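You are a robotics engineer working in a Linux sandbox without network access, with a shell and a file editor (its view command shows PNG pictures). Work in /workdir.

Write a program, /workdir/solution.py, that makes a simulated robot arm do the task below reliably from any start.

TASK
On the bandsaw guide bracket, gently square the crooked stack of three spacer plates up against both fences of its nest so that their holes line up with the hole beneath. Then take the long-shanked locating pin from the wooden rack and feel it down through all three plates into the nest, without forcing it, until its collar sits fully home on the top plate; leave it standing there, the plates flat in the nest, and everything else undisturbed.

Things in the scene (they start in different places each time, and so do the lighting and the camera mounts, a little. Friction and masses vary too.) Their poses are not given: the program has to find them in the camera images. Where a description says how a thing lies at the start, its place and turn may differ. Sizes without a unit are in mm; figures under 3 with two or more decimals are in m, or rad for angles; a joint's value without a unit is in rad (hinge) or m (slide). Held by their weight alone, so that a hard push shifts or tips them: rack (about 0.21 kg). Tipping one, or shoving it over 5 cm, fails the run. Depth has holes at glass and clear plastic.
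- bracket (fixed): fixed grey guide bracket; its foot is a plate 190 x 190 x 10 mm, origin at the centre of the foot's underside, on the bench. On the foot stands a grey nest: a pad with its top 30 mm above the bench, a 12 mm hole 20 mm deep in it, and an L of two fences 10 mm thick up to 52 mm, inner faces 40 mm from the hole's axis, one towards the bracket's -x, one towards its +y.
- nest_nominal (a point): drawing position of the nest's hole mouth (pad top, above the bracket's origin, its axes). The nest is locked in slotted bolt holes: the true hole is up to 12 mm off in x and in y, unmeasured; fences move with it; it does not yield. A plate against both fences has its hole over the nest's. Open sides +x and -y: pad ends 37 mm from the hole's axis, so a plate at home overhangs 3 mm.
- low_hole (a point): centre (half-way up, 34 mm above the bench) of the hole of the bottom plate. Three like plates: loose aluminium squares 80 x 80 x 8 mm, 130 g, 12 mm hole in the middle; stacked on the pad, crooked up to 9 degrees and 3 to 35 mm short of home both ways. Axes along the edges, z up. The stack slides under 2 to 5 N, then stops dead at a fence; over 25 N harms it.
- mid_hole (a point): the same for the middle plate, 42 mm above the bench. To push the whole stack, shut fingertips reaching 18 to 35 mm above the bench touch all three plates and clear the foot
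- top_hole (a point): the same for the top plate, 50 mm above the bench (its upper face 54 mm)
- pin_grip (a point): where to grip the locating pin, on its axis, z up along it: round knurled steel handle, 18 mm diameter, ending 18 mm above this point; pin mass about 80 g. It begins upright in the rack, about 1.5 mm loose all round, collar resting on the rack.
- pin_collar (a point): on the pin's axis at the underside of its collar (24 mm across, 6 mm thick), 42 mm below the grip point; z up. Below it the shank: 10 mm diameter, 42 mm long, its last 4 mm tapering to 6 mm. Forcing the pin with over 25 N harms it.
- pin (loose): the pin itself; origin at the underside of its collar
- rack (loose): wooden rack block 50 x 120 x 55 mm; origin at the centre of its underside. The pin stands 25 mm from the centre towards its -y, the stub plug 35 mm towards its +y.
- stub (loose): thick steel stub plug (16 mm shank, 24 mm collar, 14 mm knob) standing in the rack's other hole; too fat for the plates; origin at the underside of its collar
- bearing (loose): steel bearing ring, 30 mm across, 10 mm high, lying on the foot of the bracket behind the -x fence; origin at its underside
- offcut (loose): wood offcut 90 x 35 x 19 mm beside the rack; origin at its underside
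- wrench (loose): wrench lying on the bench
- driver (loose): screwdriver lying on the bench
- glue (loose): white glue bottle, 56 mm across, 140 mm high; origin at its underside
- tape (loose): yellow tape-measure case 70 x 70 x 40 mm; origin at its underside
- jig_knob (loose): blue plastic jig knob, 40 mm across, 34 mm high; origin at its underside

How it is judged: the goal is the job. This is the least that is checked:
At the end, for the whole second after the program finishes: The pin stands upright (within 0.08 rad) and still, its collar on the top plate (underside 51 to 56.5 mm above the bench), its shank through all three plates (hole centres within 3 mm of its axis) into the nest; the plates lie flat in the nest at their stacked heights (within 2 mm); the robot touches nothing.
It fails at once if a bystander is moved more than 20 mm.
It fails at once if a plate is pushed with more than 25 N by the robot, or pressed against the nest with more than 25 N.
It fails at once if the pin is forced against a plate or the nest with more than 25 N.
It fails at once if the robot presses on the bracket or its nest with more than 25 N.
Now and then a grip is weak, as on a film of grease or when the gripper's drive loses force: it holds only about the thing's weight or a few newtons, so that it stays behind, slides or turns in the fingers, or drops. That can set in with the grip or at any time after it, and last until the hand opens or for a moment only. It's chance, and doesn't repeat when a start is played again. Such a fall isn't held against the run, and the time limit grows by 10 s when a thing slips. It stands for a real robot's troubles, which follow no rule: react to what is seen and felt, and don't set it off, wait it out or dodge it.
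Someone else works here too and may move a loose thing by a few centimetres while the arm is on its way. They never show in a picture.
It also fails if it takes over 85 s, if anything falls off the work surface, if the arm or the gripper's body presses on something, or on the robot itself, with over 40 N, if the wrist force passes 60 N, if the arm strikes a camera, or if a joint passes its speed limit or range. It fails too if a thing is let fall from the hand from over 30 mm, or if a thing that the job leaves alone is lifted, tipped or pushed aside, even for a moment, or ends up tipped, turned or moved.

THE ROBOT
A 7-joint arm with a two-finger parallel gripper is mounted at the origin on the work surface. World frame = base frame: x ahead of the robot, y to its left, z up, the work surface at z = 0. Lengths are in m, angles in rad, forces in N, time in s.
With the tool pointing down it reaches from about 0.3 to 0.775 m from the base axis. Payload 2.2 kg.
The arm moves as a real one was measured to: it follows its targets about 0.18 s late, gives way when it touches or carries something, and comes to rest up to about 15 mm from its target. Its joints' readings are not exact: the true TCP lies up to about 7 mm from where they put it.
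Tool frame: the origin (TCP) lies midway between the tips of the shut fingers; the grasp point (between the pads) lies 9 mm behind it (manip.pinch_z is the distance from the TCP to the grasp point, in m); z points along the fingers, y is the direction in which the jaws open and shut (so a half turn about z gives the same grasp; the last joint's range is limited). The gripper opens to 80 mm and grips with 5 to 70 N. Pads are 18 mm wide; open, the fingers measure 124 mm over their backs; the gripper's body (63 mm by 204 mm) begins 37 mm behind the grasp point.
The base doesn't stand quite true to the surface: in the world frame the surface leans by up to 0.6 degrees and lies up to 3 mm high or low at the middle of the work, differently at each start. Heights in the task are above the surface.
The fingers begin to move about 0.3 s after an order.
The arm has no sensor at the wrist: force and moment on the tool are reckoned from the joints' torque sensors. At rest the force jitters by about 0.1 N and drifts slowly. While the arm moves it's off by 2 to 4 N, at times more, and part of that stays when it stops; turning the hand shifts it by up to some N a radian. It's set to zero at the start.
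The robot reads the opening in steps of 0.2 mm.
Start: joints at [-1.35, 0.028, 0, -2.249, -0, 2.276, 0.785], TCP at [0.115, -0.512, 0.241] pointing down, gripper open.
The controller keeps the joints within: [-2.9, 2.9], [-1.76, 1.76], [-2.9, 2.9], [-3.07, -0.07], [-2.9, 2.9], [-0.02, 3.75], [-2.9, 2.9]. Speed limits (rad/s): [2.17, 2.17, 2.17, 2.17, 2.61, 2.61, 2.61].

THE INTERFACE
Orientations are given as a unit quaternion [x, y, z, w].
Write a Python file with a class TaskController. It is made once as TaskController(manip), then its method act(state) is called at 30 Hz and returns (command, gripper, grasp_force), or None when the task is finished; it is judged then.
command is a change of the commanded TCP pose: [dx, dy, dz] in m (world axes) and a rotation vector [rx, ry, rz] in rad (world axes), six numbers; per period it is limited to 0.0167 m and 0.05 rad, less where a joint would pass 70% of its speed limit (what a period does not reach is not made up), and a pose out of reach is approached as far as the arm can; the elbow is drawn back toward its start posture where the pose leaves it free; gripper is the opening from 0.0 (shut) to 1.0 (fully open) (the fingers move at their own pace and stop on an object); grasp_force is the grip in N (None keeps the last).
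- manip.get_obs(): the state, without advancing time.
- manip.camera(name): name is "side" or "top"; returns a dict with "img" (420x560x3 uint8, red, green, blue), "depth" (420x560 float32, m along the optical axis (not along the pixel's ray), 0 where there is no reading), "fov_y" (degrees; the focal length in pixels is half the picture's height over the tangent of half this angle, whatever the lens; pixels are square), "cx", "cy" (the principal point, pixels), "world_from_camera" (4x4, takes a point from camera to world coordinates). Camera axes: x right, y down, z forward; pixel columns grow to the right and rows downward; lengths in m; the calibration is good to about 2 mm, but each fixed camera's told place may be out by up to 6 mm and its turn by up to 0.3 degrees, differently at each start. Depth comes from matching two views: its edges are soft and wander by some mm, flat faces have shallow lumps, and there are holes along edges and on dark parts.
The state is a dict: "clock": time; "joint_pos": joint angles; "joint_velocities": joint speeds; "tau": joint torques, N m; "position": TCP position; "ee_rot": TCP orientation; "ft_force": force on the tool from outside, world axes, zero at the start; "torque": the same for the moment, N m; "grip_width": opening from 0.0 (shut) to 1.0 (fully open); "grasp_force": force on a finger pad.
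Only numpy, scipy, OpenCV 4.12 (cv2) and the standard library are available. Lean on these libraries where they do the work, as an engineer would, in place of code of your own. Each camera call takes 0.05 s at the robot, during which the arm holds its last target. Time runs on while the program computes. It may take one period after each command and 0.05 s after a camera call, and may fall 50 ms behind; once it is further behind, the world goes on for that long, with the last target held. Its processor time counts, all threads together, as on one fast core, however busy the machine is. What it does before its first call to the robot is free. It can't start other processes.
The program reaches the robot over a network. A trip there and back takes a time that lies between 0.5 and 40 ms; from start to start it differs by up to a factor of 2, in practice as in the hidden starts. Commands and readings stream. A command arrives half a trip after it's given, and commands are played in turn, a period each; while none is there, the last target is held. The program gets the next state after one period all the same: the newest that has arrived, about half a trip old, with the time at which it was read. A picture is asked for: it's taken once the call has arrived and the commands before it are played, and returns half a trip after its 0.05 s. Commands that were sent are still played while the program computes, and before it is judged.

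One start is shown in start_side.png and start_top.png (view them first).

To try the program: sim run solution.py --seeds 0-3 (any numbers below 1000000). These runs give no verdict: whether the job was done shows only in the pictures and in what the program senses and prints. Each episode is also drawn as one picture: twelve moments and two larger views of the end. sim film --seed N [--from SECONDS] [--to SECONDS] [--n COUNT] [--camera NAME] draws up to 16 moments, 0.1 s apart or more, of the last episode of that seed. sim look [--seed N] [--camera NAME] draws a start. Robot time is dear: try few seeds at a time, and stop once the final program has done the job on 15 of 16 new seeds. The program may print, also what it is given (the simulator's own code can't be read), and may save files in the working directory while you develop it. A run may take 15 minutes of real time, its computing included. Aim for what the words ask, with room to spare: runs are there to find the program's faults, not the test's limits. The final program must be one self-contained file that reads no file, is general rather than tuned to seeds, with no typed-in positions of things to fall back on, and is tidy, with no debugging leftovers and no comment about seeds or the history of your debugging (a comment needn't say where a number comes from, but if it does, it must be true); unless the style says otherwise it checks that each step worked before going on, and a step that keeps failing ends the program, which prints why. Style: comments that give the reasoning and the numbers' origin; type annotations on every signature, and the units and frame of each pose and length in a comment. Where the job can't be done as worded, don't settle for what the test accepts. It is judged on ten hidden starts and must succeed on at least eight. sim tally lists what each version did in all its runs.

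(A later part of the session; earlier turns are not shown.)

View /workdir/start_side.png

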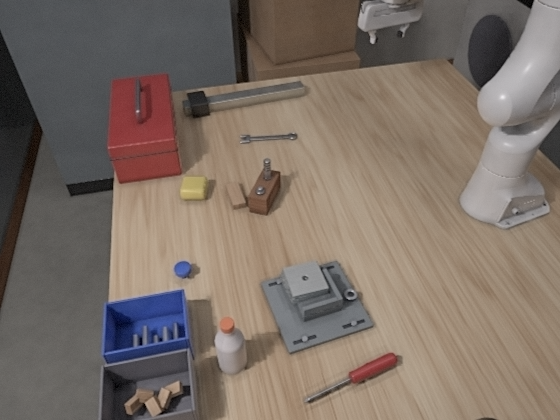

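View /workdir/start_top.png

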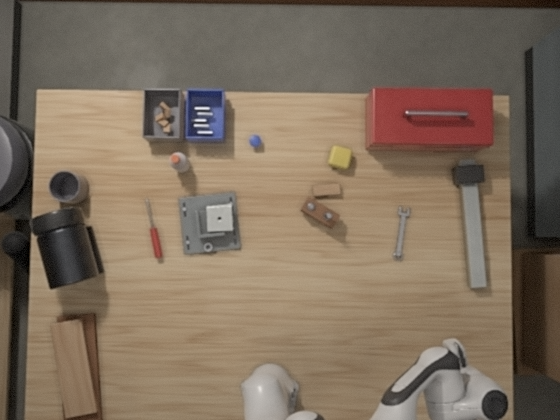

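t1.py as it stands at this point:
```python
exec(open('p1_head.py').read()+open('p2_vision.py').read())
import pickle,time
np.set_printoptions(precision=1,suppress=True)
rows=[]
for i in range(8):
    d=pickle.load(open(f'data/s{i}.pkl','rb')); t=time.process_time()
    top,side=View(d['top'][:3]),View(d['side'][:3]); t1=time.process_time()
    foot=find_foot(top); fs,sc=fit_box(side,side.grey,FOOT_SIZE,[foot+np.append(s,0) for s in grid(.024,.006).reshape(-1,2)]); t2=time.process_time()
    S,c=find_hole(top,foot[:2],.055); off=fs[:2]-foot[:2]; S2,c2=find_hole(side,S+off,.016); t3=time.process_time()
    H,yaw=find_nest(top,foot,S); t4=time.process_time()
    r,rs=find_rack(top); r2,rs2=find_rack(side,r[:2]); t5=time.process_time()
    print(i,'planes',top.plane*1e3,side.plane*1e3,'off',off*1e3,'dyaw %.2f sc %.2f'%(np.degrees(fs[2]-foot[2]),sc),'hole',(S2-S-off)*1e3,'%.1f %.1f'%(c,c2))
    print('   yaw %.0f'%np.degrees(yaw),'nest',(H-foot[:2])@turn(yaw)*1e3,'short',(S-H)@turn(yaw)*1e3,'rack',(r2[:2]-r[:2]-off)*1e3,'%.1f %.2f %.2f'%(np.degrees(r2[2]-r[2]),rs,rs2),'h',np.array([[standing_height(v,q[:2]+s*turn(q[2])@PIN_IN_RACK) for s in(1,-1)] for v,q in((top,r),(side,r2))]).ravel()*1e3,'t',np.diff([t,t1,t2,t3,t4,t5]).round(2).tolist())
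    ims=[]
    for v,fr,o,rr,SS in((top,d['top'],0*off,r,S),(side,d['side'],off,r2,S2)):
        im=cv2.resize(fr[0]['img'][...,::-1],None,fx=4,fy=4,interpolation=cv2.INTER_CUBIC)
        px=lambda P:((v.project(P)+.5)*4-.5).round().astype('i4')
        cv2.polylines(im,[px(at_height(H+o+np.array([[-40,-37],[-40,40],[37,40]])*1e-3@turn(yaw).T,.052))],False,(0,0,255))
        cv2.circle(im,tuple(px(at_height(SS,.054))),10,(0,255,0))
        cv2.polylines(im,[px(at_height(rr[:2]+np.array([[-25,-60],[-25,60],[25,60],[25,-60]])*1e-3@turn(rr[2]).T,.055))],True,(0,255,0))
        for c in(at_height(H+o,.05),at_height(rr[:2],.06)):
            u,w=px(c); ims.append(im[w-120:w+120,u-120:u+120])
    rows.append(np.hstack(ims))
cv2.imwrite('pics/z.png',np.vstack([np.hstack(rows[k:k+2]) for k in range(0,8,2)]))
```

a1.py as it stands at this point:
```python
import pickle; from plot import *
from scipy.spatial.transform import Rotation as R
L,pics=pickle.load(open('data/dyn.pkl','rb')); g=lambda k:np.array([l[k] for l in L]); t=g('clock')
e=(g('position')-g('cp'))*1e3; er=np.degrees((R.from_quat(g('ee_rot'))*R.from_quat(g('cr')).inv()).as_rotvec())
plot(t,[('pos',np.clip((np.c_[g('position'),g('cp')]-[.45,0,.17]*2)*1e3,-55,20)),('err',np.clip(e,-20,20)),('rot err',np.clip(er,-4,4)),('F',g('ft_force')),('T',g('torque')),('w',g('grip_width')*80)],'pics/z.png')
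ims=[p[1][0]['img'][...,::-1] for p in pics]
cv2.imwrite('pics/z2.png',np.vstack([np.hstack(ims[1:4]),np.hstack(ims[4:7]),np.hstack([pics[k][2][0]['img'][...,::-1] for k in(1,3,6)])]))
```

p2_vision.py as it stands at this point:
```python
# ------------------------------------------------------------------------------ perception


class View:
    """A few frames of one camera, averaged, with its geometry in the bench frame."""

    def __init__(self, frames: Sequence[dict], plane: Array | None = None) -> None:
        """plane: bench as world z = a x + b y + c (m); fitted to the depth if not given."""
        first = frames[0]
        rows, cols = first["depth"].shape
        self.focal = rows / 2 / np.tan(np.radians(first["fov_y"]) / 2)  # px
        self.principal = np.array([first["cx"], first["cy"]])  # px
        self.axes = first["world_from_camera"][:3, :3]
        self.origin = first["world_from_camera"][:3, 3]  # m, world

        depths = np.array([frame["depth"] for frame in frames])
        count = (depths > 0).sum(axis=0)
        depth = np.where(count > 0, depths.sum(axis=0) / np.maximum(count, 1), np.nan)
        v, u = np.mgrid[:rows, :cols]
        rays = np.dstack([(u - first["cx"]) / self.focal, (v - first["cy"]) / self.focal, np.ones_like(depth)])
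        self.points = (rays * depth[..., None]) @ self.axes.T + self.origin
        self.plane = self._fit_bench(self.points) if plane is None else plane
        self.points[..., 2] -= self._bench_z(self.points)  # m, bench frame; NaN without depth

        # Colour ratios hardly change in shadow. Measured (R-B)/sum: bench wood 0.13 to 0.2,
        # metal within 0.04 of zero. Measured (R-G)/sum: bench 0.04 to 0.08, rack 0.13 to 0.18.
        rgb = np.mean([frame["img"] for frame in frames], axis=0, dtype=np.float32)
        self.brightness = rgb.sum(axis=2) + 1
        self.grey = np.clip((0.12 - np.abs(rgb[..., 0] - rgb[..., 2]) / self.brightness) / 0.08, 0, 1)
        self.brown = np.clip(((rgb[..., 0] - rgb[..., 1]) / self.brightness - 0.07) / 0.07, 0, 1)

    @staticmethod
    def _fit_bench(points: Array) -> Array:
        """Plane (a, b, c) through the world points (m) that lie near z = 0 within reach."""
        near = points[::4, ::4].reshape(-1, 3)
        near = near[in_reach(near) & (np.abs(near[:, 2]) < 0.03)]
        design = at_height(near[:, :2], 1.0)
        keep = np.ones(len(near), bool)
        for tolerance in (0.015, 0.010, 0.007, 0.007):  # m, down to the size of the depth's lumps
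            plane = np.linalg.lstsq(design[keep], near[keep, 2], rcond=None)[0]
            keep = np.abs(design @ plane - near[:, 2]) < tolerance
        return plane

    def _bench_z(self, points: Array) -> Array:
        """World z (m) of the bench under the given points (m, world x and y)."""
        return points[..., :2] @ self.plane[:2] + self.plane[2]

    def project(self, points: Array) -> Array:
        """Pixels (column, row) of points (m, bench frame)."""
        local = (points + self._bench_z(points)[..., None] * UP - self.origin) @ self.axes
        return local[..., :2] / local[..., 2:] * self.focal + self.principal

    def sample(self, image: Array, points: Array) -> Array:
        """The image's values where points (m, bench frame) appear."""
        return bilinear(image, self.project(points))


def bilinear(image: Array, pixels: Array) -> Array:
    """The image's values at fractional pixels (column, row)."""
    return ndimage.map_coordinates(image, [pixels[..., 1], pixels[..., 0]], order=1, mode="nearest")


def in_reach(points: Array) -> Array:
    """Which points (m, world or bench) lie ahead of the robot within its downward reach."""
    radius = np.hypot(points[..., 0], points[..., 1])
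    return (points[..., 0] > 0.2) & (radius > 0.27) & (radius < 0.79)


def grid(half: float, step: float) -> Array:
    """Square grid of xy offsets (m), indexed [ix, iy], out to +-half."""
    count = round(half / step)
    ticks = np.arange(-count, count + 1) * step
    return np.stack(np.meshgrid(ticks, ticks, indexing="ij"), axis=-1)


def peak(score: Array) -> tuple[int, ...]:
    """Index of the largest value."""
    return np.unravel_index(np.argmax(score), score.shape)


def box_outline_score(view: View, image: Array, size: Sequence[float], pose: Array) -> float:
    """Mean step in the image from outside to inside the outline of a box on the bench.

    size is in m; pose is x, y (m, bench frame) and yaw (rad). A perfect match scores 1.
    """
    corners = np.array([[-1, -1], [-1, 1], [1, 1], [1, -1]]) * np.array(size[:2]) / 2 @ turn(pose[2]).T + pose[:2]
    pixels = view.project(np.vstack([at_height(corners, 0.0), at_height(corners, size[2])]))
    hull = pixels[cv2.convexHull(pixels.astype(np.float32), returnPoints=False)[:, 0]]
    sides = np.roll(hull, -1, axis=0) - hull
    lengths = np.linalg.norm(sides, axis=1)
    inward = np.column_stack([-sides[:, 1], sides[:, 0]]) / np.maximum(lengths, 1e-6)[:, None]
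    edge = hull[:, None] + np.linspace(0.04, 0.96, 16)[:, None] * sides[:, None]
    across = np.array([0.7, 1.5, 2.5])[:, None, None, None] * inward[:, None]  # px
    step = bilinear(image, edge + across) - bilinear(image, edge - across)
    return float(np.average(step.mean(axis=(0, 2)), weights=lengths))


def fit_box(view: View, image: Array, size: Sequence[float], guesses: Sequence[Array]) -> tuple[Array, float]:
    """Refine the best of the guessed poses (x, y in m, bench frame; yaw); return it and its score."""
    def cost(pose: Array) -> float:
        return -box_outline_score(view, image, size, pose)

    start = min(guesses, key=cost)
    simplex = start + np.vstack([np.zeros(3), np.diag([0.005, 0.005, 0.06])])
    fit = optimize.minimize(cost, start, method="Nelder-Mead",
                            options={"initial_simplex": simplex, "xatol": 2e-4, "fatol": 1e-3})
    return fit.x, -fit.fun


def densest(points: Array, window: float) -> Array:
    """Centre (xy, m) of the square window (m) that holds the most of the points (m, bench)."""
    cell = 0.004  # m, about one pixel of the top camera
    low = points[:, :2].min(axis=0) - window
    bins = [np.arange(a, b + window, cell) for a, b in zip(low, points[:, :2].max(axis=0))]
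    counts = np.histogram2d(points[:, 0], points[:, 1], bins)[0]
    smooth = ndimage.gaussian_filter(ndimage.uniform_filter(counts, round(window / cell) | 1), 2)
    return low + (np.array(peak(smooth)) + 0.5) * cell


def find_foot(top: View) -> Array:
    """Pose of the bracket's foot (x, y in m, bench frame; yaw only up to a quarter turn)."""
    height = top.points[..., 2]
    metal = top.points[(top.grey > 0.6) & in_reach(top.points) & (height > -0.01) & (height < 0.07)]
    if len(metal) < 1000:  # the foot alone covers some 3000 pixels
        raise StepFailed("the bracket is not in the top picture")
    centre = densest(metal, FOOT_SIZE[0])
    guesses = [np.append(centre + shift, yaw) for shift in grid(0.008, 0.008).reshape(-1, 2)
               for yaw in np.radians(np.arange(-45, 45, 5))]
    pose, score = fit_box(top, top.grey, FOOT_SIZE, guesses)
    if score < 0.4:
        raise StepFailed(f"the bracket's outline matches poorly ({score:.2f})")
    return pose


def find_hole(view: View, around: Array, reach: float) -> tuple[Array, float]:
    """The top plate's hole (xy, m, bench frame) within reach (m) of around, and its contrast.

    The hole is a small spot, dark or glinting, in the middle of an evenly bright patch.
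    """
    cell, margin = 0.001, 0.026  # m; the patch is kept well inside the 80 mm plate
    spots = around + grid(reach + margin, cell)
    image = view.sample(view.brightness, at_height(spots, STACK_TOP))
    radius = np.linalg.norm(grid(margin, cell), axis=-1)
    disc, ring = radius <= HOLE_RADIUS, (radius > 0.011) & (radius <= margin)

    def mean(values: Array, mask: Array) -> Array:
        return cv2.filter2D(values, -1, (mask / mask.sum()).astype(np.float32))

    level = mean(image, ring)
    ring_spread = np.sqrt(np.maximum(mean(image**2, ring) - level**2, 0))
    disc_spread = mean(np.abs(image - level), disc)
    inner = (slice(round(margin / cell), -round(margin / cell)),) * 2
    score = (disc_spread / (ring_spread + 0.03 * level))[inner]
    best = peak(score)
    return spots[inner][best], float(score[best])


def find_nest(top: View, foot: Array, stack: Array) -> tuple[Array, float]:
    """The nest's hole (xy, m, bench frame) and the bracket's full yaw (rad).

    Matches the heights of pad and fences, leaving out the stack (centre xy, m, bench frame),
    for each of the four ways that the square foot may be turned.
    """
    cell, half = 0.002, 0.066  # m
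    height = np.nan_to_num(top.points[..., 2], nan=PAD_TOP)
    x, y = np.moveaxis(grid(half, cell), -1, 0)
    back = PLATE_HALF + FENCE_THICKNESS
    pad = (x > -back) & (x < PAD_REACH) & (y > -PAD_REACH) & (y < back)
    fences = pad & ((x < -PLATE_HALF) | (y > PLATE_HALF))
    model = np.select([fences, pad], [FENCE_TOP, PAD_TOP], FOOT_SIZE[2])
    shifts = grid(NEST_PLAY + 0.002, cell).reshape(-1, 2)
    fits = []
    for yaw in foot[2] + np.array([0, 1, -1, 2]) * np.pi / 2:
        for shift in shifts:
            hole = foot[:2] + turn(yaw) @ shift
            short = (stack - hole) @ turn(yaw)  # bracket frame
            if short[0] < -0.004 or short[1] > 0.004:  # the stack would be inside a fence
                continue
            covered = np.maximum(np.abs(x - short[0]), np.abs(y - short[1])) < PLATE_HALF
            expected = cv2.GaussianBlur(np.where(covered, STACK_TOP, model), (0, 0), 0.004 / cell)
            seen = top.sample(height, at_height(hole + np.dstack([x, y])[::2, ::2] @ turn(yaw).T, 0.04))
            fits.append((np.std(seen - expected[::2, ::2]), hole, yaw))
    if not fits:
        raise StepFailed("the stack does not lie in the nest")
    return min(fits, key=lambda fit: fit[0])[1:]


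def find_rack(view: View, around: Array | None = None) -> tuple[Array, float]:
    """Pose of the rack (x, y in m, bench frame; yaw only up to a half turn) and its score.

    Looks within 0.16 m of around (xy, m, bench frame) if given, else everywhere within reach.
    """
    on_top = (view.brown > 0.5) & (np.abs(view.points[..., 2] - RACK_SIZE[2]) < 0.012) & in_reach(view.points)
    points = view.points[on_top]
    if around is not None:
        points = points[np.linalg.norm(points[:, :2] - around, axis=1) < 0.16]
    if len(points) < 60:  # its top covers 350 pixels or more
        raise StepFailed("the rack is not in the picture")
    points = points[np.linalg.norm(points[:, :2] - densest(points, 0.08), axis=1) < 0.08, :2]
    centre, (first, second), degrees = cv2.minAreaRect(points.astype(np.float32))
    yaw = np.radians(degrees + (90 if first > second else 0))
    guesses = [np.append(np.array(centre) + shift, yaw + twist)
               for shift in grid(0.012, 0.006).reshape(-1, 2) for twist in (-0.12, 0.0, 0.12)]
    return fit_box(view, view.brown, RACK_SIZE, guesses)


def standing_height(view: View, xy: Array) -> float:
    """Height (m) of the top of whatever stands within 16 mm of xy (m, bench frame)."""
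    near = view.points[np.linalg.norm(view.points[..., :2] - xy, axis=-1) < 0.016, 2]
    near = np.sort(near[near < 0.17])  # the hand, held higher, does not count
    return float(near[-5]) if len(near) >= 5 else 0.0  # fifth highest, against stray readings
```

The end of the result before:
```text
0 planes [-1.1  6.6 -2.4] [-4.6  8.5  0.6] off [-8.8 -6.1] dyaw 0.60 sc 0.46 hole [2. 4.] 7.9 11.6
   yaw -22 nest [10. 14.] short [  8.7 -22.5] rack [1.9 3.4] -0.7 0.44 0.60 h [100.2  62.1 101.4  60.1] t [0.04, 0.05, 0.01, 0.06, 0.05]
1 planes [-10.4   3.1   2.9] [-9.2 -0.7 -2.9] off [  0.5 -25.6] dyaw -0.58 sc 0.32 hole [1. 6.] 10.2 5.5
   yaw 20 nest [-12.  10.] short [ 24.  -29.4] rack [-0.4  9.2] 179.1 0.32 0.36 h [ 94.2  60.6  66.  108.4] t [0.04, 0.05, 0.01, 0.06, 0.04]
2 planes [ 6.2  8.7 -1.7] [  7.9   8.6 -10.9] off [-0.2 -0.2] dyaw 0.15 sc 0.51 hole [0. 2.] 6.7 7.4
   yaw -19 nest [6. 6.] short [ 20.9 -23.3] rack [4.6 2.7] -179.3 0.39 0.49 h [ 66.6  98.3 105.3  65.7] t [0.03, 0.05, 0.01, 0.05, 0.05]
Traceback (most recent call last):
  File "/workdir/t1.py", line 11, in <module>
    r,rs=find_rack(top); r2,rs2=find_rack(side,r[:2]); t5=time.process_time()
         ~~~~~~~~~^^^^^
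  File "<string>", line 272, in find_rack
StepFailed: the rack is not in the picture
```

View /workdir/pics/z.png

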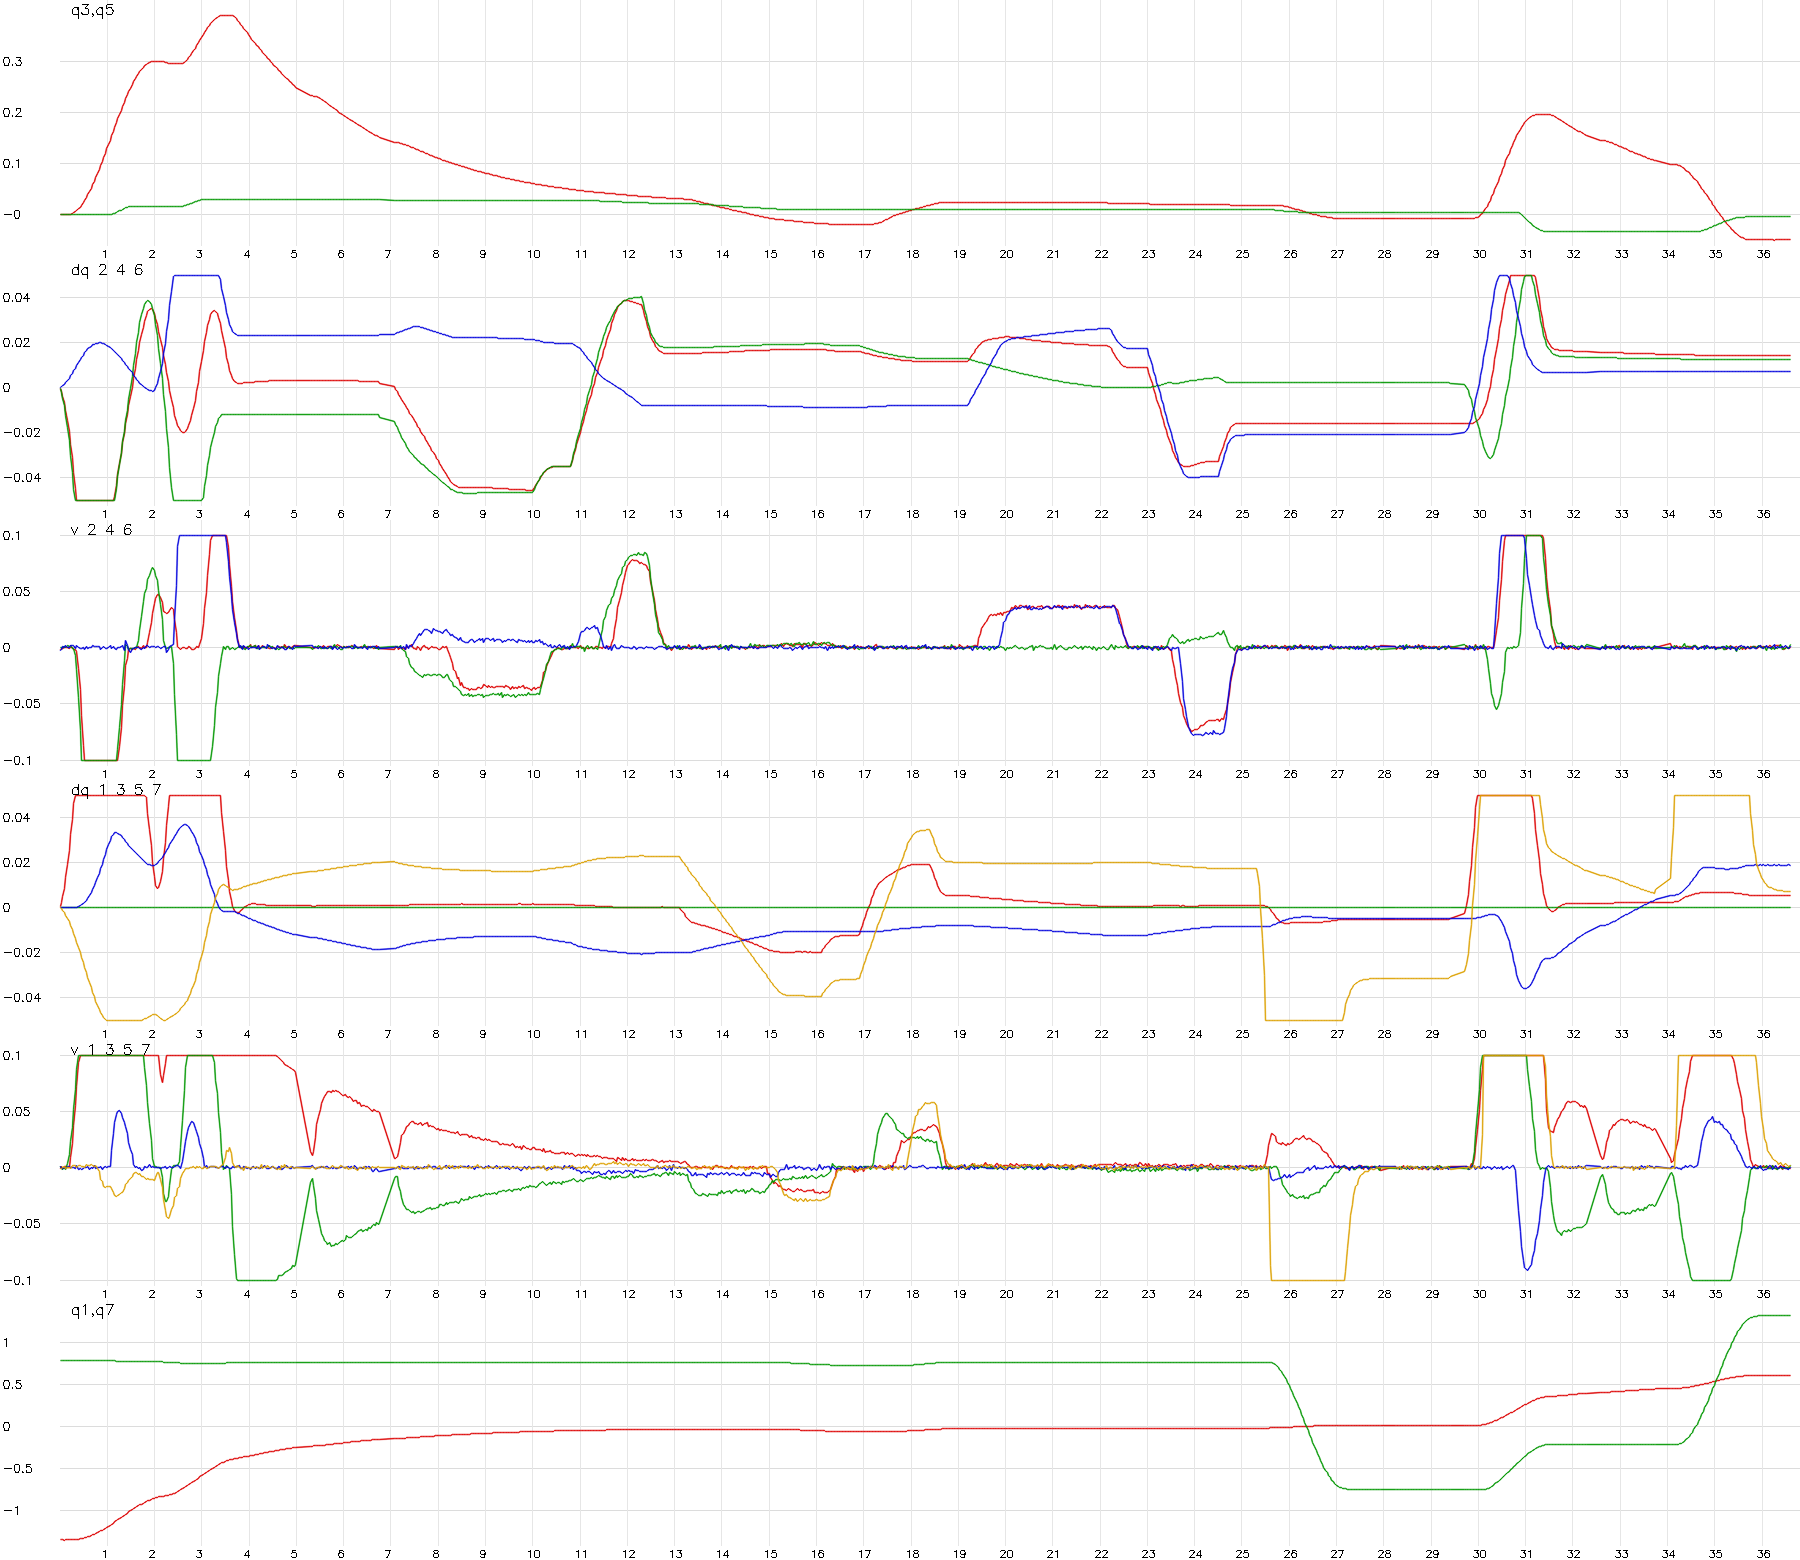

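```bash
cd /workdir; cat > t2.py <<'E'
exec(open('p1_head.py').read()+open('p2_vision.py').read())
import pickle
np.set_printoptions(precision=3,suppress=True)
rows=[]
for i in range(8):
    d=pickle.load(open(f'data/s{i}.pkl','rb')); ims=[]
    for cam,sl in(('top',np.s_[130:300,140:400]),('side',np.s_[130:370,150:390])):
        v=View(d[cam][:3]); rgb=np.mean([f['img'] for f in d[cam][:3]],0); s=rgb.sum(2)+1
        a=(rgb[...,0]-rgb[...,2])/s; b=(rgb[...,0]-rgb[...,1])/s; h=v.points[...,2]
        be=in_reach(v.points)&(abs(h)<.005)&(a>.07); hi=in_reach(v.points)&(abs(h-.055)<.008)&(abs(v.points[...,1])<.35)&(v.points[...,0]<.7)
        print(i,cam,'bench',np.percentile(a[be],[5,50,95]),np.percentile(b[be],[5,50,95]),'grey',np.median(a[hi&(a<.07)]),np.median(b[hi&(a<.07)]),'rack',np.median(a[hi&(a>.1)]),np.median(b[hi&(a>.1)]))
        for m in((a+.05)/.3,(b+.02)/.2): ims.append(cv2.resize(np.clip(m[sl]*255,0,255).astype('u1'),(480,400)))
    rows.append(np.hstack(ims))
cv2.imwrite('pics/z.png',np.vstack([rows[k] for k in (0,1,3,4)]))
E
python3 t2.py
```

View /workdir/pics/z.png

```text
0 top bench [0.091 0.112 0.133] [0.037 0.047 0.06 ] grey 0.01408832398183139 0.008130081300813042 rack 0.18037009849177432 0.10733305759607598
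0 side bench [0.08  0.095 0.114] [0.034 0.044 0.056] grey 0.0034578146611341436 0.006978367062107428 rack 0.17191283292978207 0.1109717468985128
1 top bench [0.097 0.113 0.134] [0.03  0.038 0.05 ] grey 0.008137170114725062 -0.003616636528028933 rack 0.16932270916334666 0.10465116279069768
1 side bench [0.074 0.087 0.106] [0.024 0.032 0.043] grey -0.0060901430182184945 -0.004764742607412435 rack 0.15428571428571428 0.10221285563751314
2 top bench [0.1   0.116 0.136] [0.038 0.047 0.06 ] grey 0.003150847278841906 0.0023706048742108913 rack 0.17994858611825193 0.10150375939849623
2 side bench [0.083 0.096 0.114] [0.033 0.042 0.052] grey -0.0017985611510791496 0.0024834437086092716 rack 0.15527766083661831 0.09313893973923115
3 top bench [0.101 0.118 0.137] [0.04  0.049 0.061] grey 0.007554945054945035 0.0020711082895805456 rack 0.14624505928853754 0.08500914076782447
3 side bench [0.078 0.092 0.111] [0.031 0.04  0.052] grey -0.004651162790697658 -0.0022271714922048685 rack 0.13661971830985917 0.08304498269896193
4 top bench [0.101 0.117 0.143] [0.034 0.044 0.059] grey 0.01309194650549153 0.012811867835468605 rack 0.16968011126564672 0.10076530612244902
4 side bench [0.073 0.089 0.114] [0.028 0.035 0.05 ] grey 0.002382843526608419 0.010221465076660953 rack 0.1479660759534144 0.09043954978538124
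5 top bench [0.087 0.112 0.132] [0.037 0.048 0.06 ] grey -0.0024291497975708503 -0.0063416577540779135 rack 0.15128375670444177 0.08851952824584268
5 side bench [0.08  0.093 0.109] [0.036 0.044 0.054] grey -0.009397024275646046 -0.0036003600360036262 rack 0.1307639954105992 0.0816326530612245
6 top bench [0.102 0.119 0.147] [0.045 0.055 0.071] grey 0.011076498384916936 0.005561349298935583 rack 0.1693363844393593 0.09536784741144419
6 side bench [0.078 0.094 0.119] [0.037 0.047 0.062] grey -0.0029282576866763855 0.0022255192878338275 rack 0.15262237130118678 0.09359880039500612
7 top bench [0.105 0.12  0.138] [0.051 0.06  0.071] grey 0.0012738853503184535 0.0023767082590612173 rack 0.15276251526251527 0.0921683970061947
7 side bench [0.083 0.096 0.114] [0.038 0.047 0.058] grey -0.010143709699547261 -0.004255319148936145 rack 0.13407134071340712 0.08055235903337167
```

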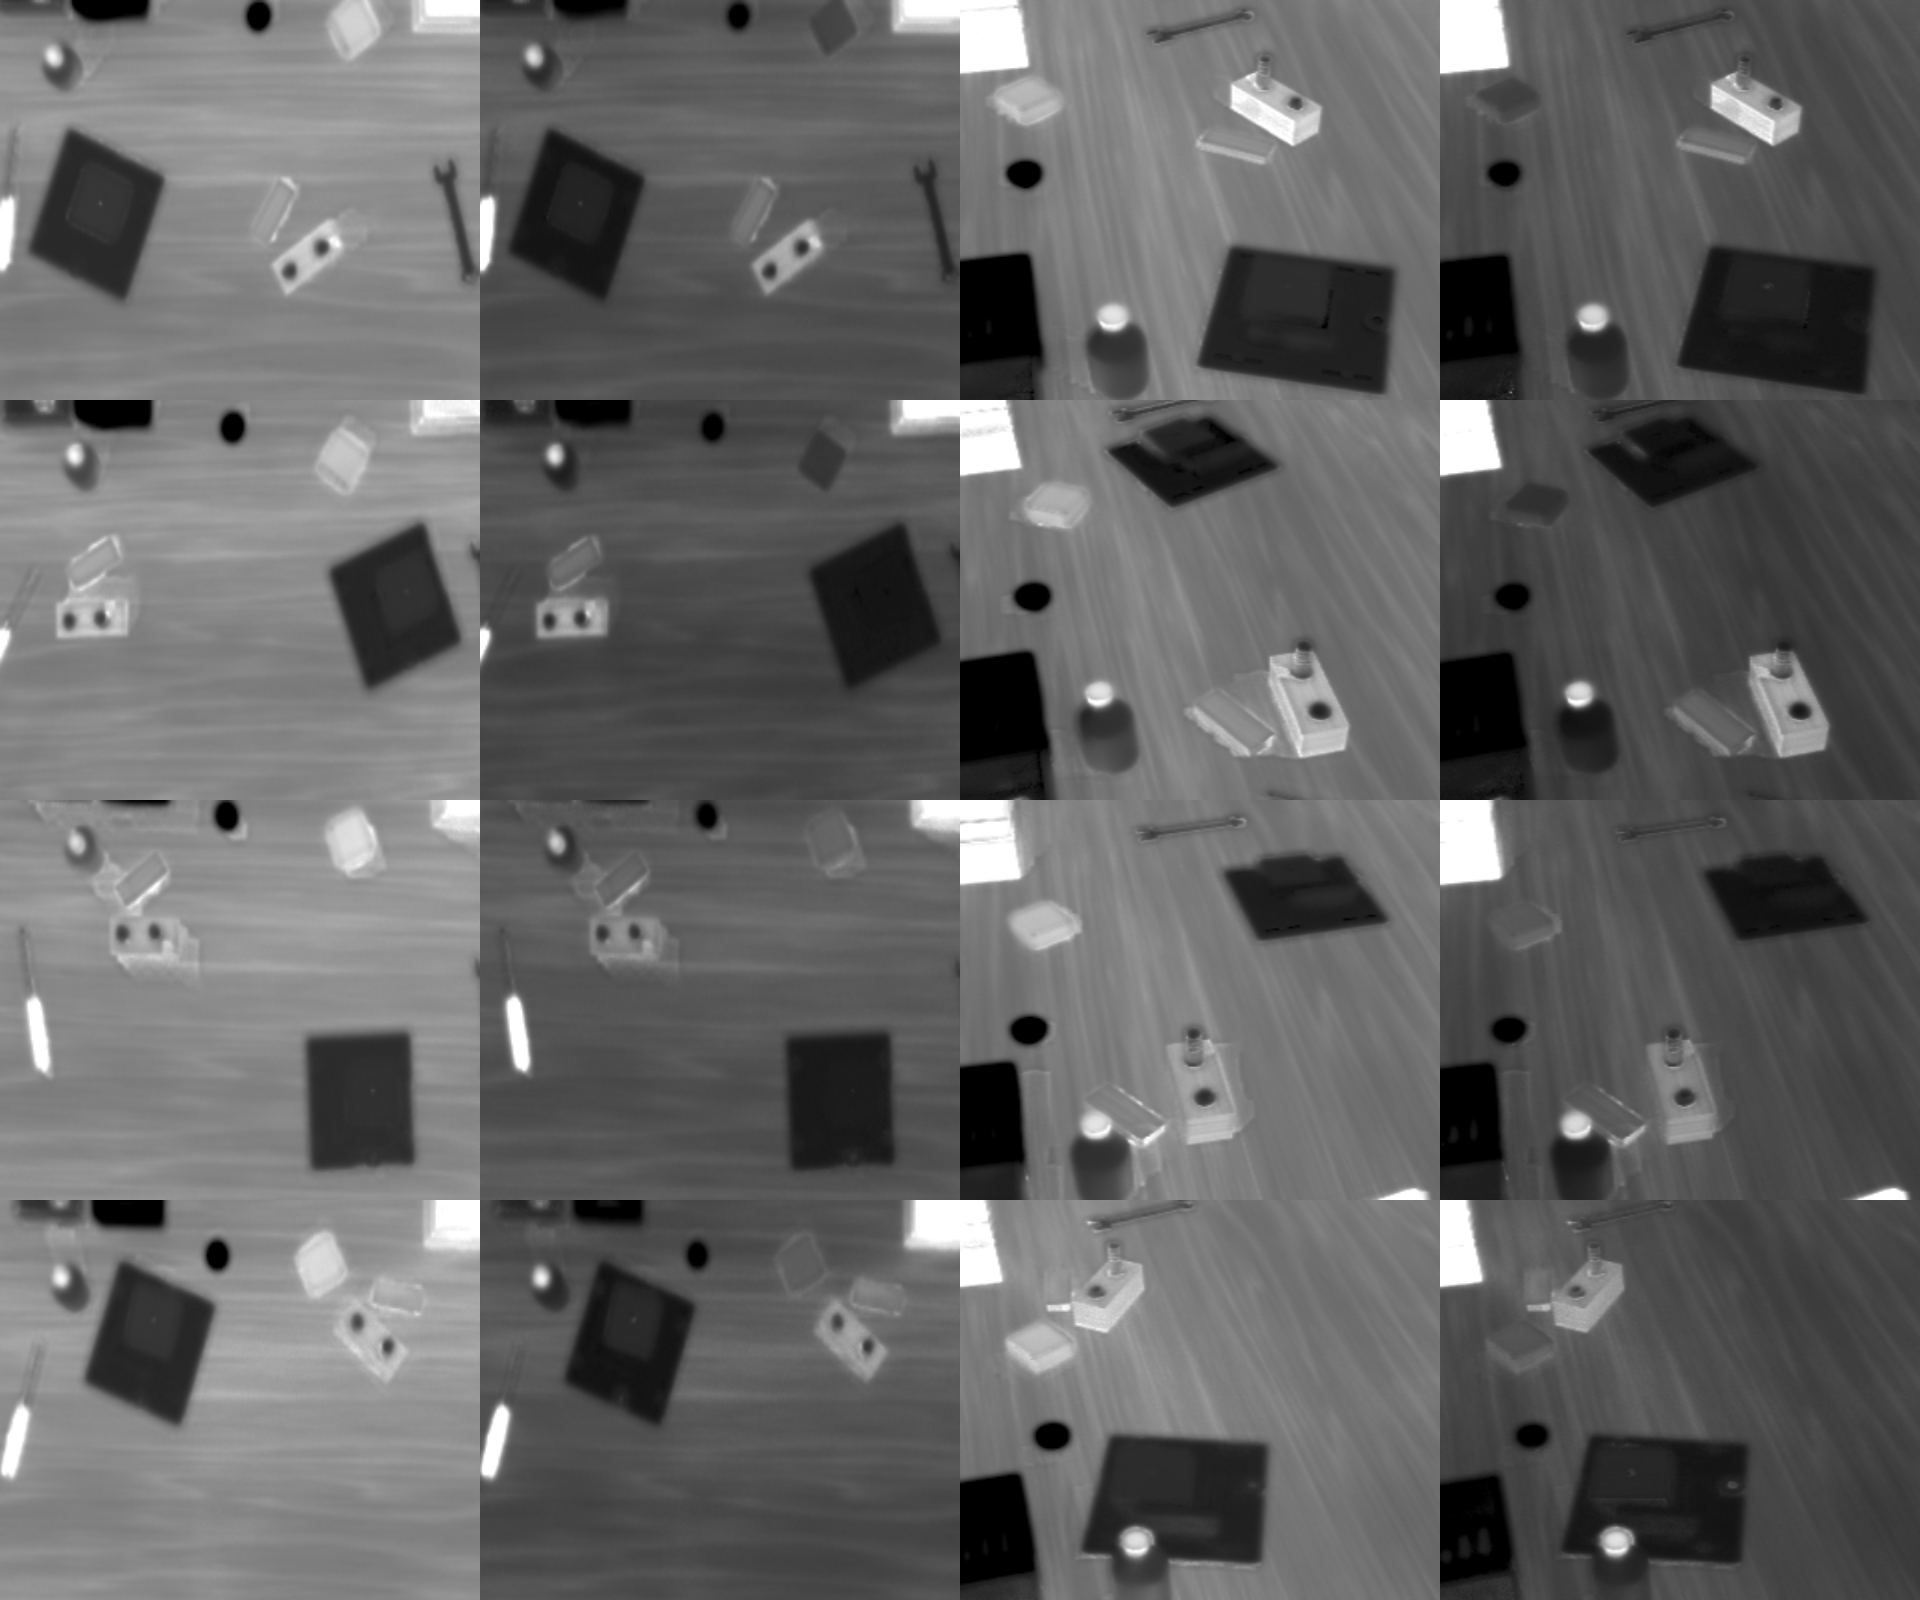

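```bash
cd /workdir; python3 - <<'E'
s=open('p2_vision.py').read()
a=s.index("        # Colour ratios hardly"); b=s.index("    @staticmethod\n    def _fit_bench")
s=s[:a]+'''        # Two maps from 0 to 1, both relative to the bench's own colour so that lighting cancels:
        # grey (less saturated than the bench: metal) and brown (redder in hue: the rack).
        rgb = np.mean([frame["img"] for frame in frames], axis=0, dtype=np.float32)
        self.brightness = rgb.sum(axis=2) + 1
        warmth = (rgb[..., 0] - rgb[..., 2]) / self.brightness
        redness = (rgb[..., 0] - rgb[..., 1]) / self.brightness
        bench = in_reach(self.points) & (np.abs(self.points[..., 2]) < 0.005)
        wood_warmth, wood_redness = np.median(warmth[bench]), np.median(redness[bench])
        self.grey = np.clip(1 - np.abs(warmth) / wood_warmth, 0, 1)
        self.brown = np.clip((redness - warmth * wood_redness / wood_warmth) / 0.025, 0, 1)

'''+s[b:]
s=s.replace("(view.brown > 0.5)","(view.brown > 0.3)")
open('p2_vision.py','w').write(s)
s=open('t2.py').read().replace("for m in((a+.05)/.3,(b+.02)/.2)","for m in(v.grey,v.brown)").replace("        print","        #print").replace("(0,1,3,4)","(1,3,4,6,7)")
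open('t2.py','w').write(s)
E
python3 t2.py; cp pics/z.png pics/z2.png; python3 t1.py
```

View /workdir/pics/z2.png

View /workdir/pics/z.png

```text
0 planes [-1.1  6.6 -2.4] [-4.6  8.5  0.6] off [-9.1 -7.3] dyaw 0.34 sc 0.56 hole [2. 5.] 8.0 11.5
   yaw -23 nest [10. 12.] short [  8.7 -20.5] rack [2.3 5.8] 0.3 0.64 0.70 h [100.2  62.1 101.4  60.4] t [0.04, 0.05, 0.01, 0.06, 0.04]
1 planes [-10.4   3.1   2.9] [-9.2 -0.7 -2.9] off [  0.9 -26.5] dyaw -0.31 sc 0.52 hole [1. 6.] 10.2 5.5
   yaw 20 nest [-12.  10.] short [ 24.  -29.4] rack [0.9 9.4] -0.9 0.59 0.71 h [ 94.2  61.6 108.4  66. ] t [0.05, 0.05, 0.01, 0.06, 0.04]
2 planes [ 6.2  8.7 -1.7] [  7.9   8.6 -10.9] off [-0.5 -1.2] dyaw 0.08 sc 0.56 hole [1. 3.] 6.7 7.4
   yaw -19 nest [6. 6.] short [ 20.9 -23.3] rack [4.2 4.3] 181.4 0.53 0.62 h [ 98.3  66.6  65.7 105.3] t [0.03, 0.05, 0.01, 0.05, 0.04]
3 planes [ 8.8 -0.4  2.5] [ 12.1  -2.3 -13.2] off [-4.6 -9.9] dyaw 0.43 sc 0.49 hole [0. 7.] 10.5 3.3
   yaw 4 nest [-10.  -4.] short [ 22.9 -13.8] rack [ 2.6 14.3] -0.4 0.41 0.42 h [ 95.7  62.7 110.9  68. ] t [0.03, 0.05, 0.01, 0.06, 0.04]
4 planes [-8.3 -1.6  8.4] [-5.3  0.8  0.8] off [ 3.9 -3. ] dyaw 0.47 sc 0.52 hole [0. 4.] 7.0 6.0
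   yaw -19 nest [-4. 10.] short [ 36.  -10.4] rack [37.3 -9.8] 1.1 0.08 0.12 h [57.3 57.9 56.  54.2] t [0.03, 0.05, 0.01, 0.06, 0.05]
5 planes [ 0.7  9.9 -6.2] [ 0.7 10.3 -4.5] off [ 1.6 -6.7] dyaw 0.19 sc 0.55 hole [0. 7.] 8.8 7.6
   yaw -10 nest [8. 4.] short [33.7 -9.7] rack [-3.4  5.2] 0.9 0.42 0.44 h [ 59.8  94.1  65.7 107.3] t [0.03, 0.05, 0.01, 0.06, 0.04]
6 planes [-3.9 -2.3  6. ] [-1.9  1.8  4.7] off [2.3 4.4] dyaw -0.01 sc 0.65 hole [1. 6.] 7.0 9.0
   yaw -6 nest [ -6. -10.] short [ 21.3 -12.6] rack [-1.3  4.4] 0.5 0.28 0.48 h [ 97.3  69.1 104.8  64.3] t [0.03, 0.05, 0.01, 0.05, 0.04]
7 planes [ 12.1   8.  -20. ] [ 4.9  8.7 -2.5] off [-1.2 -3.1] dyaw -0.06 sc 0.56 hole [2. 7.] 7.4 10.5
   yaw -12 nest [-4. -2.] short [ 20.3 -21. ] rack [2.6 3.1] 0.0 0.35 0.34 h [100.3  72.9 108.7  67.1] t [0.03, 0.05, 0.01, 0.05, 0.04]
```

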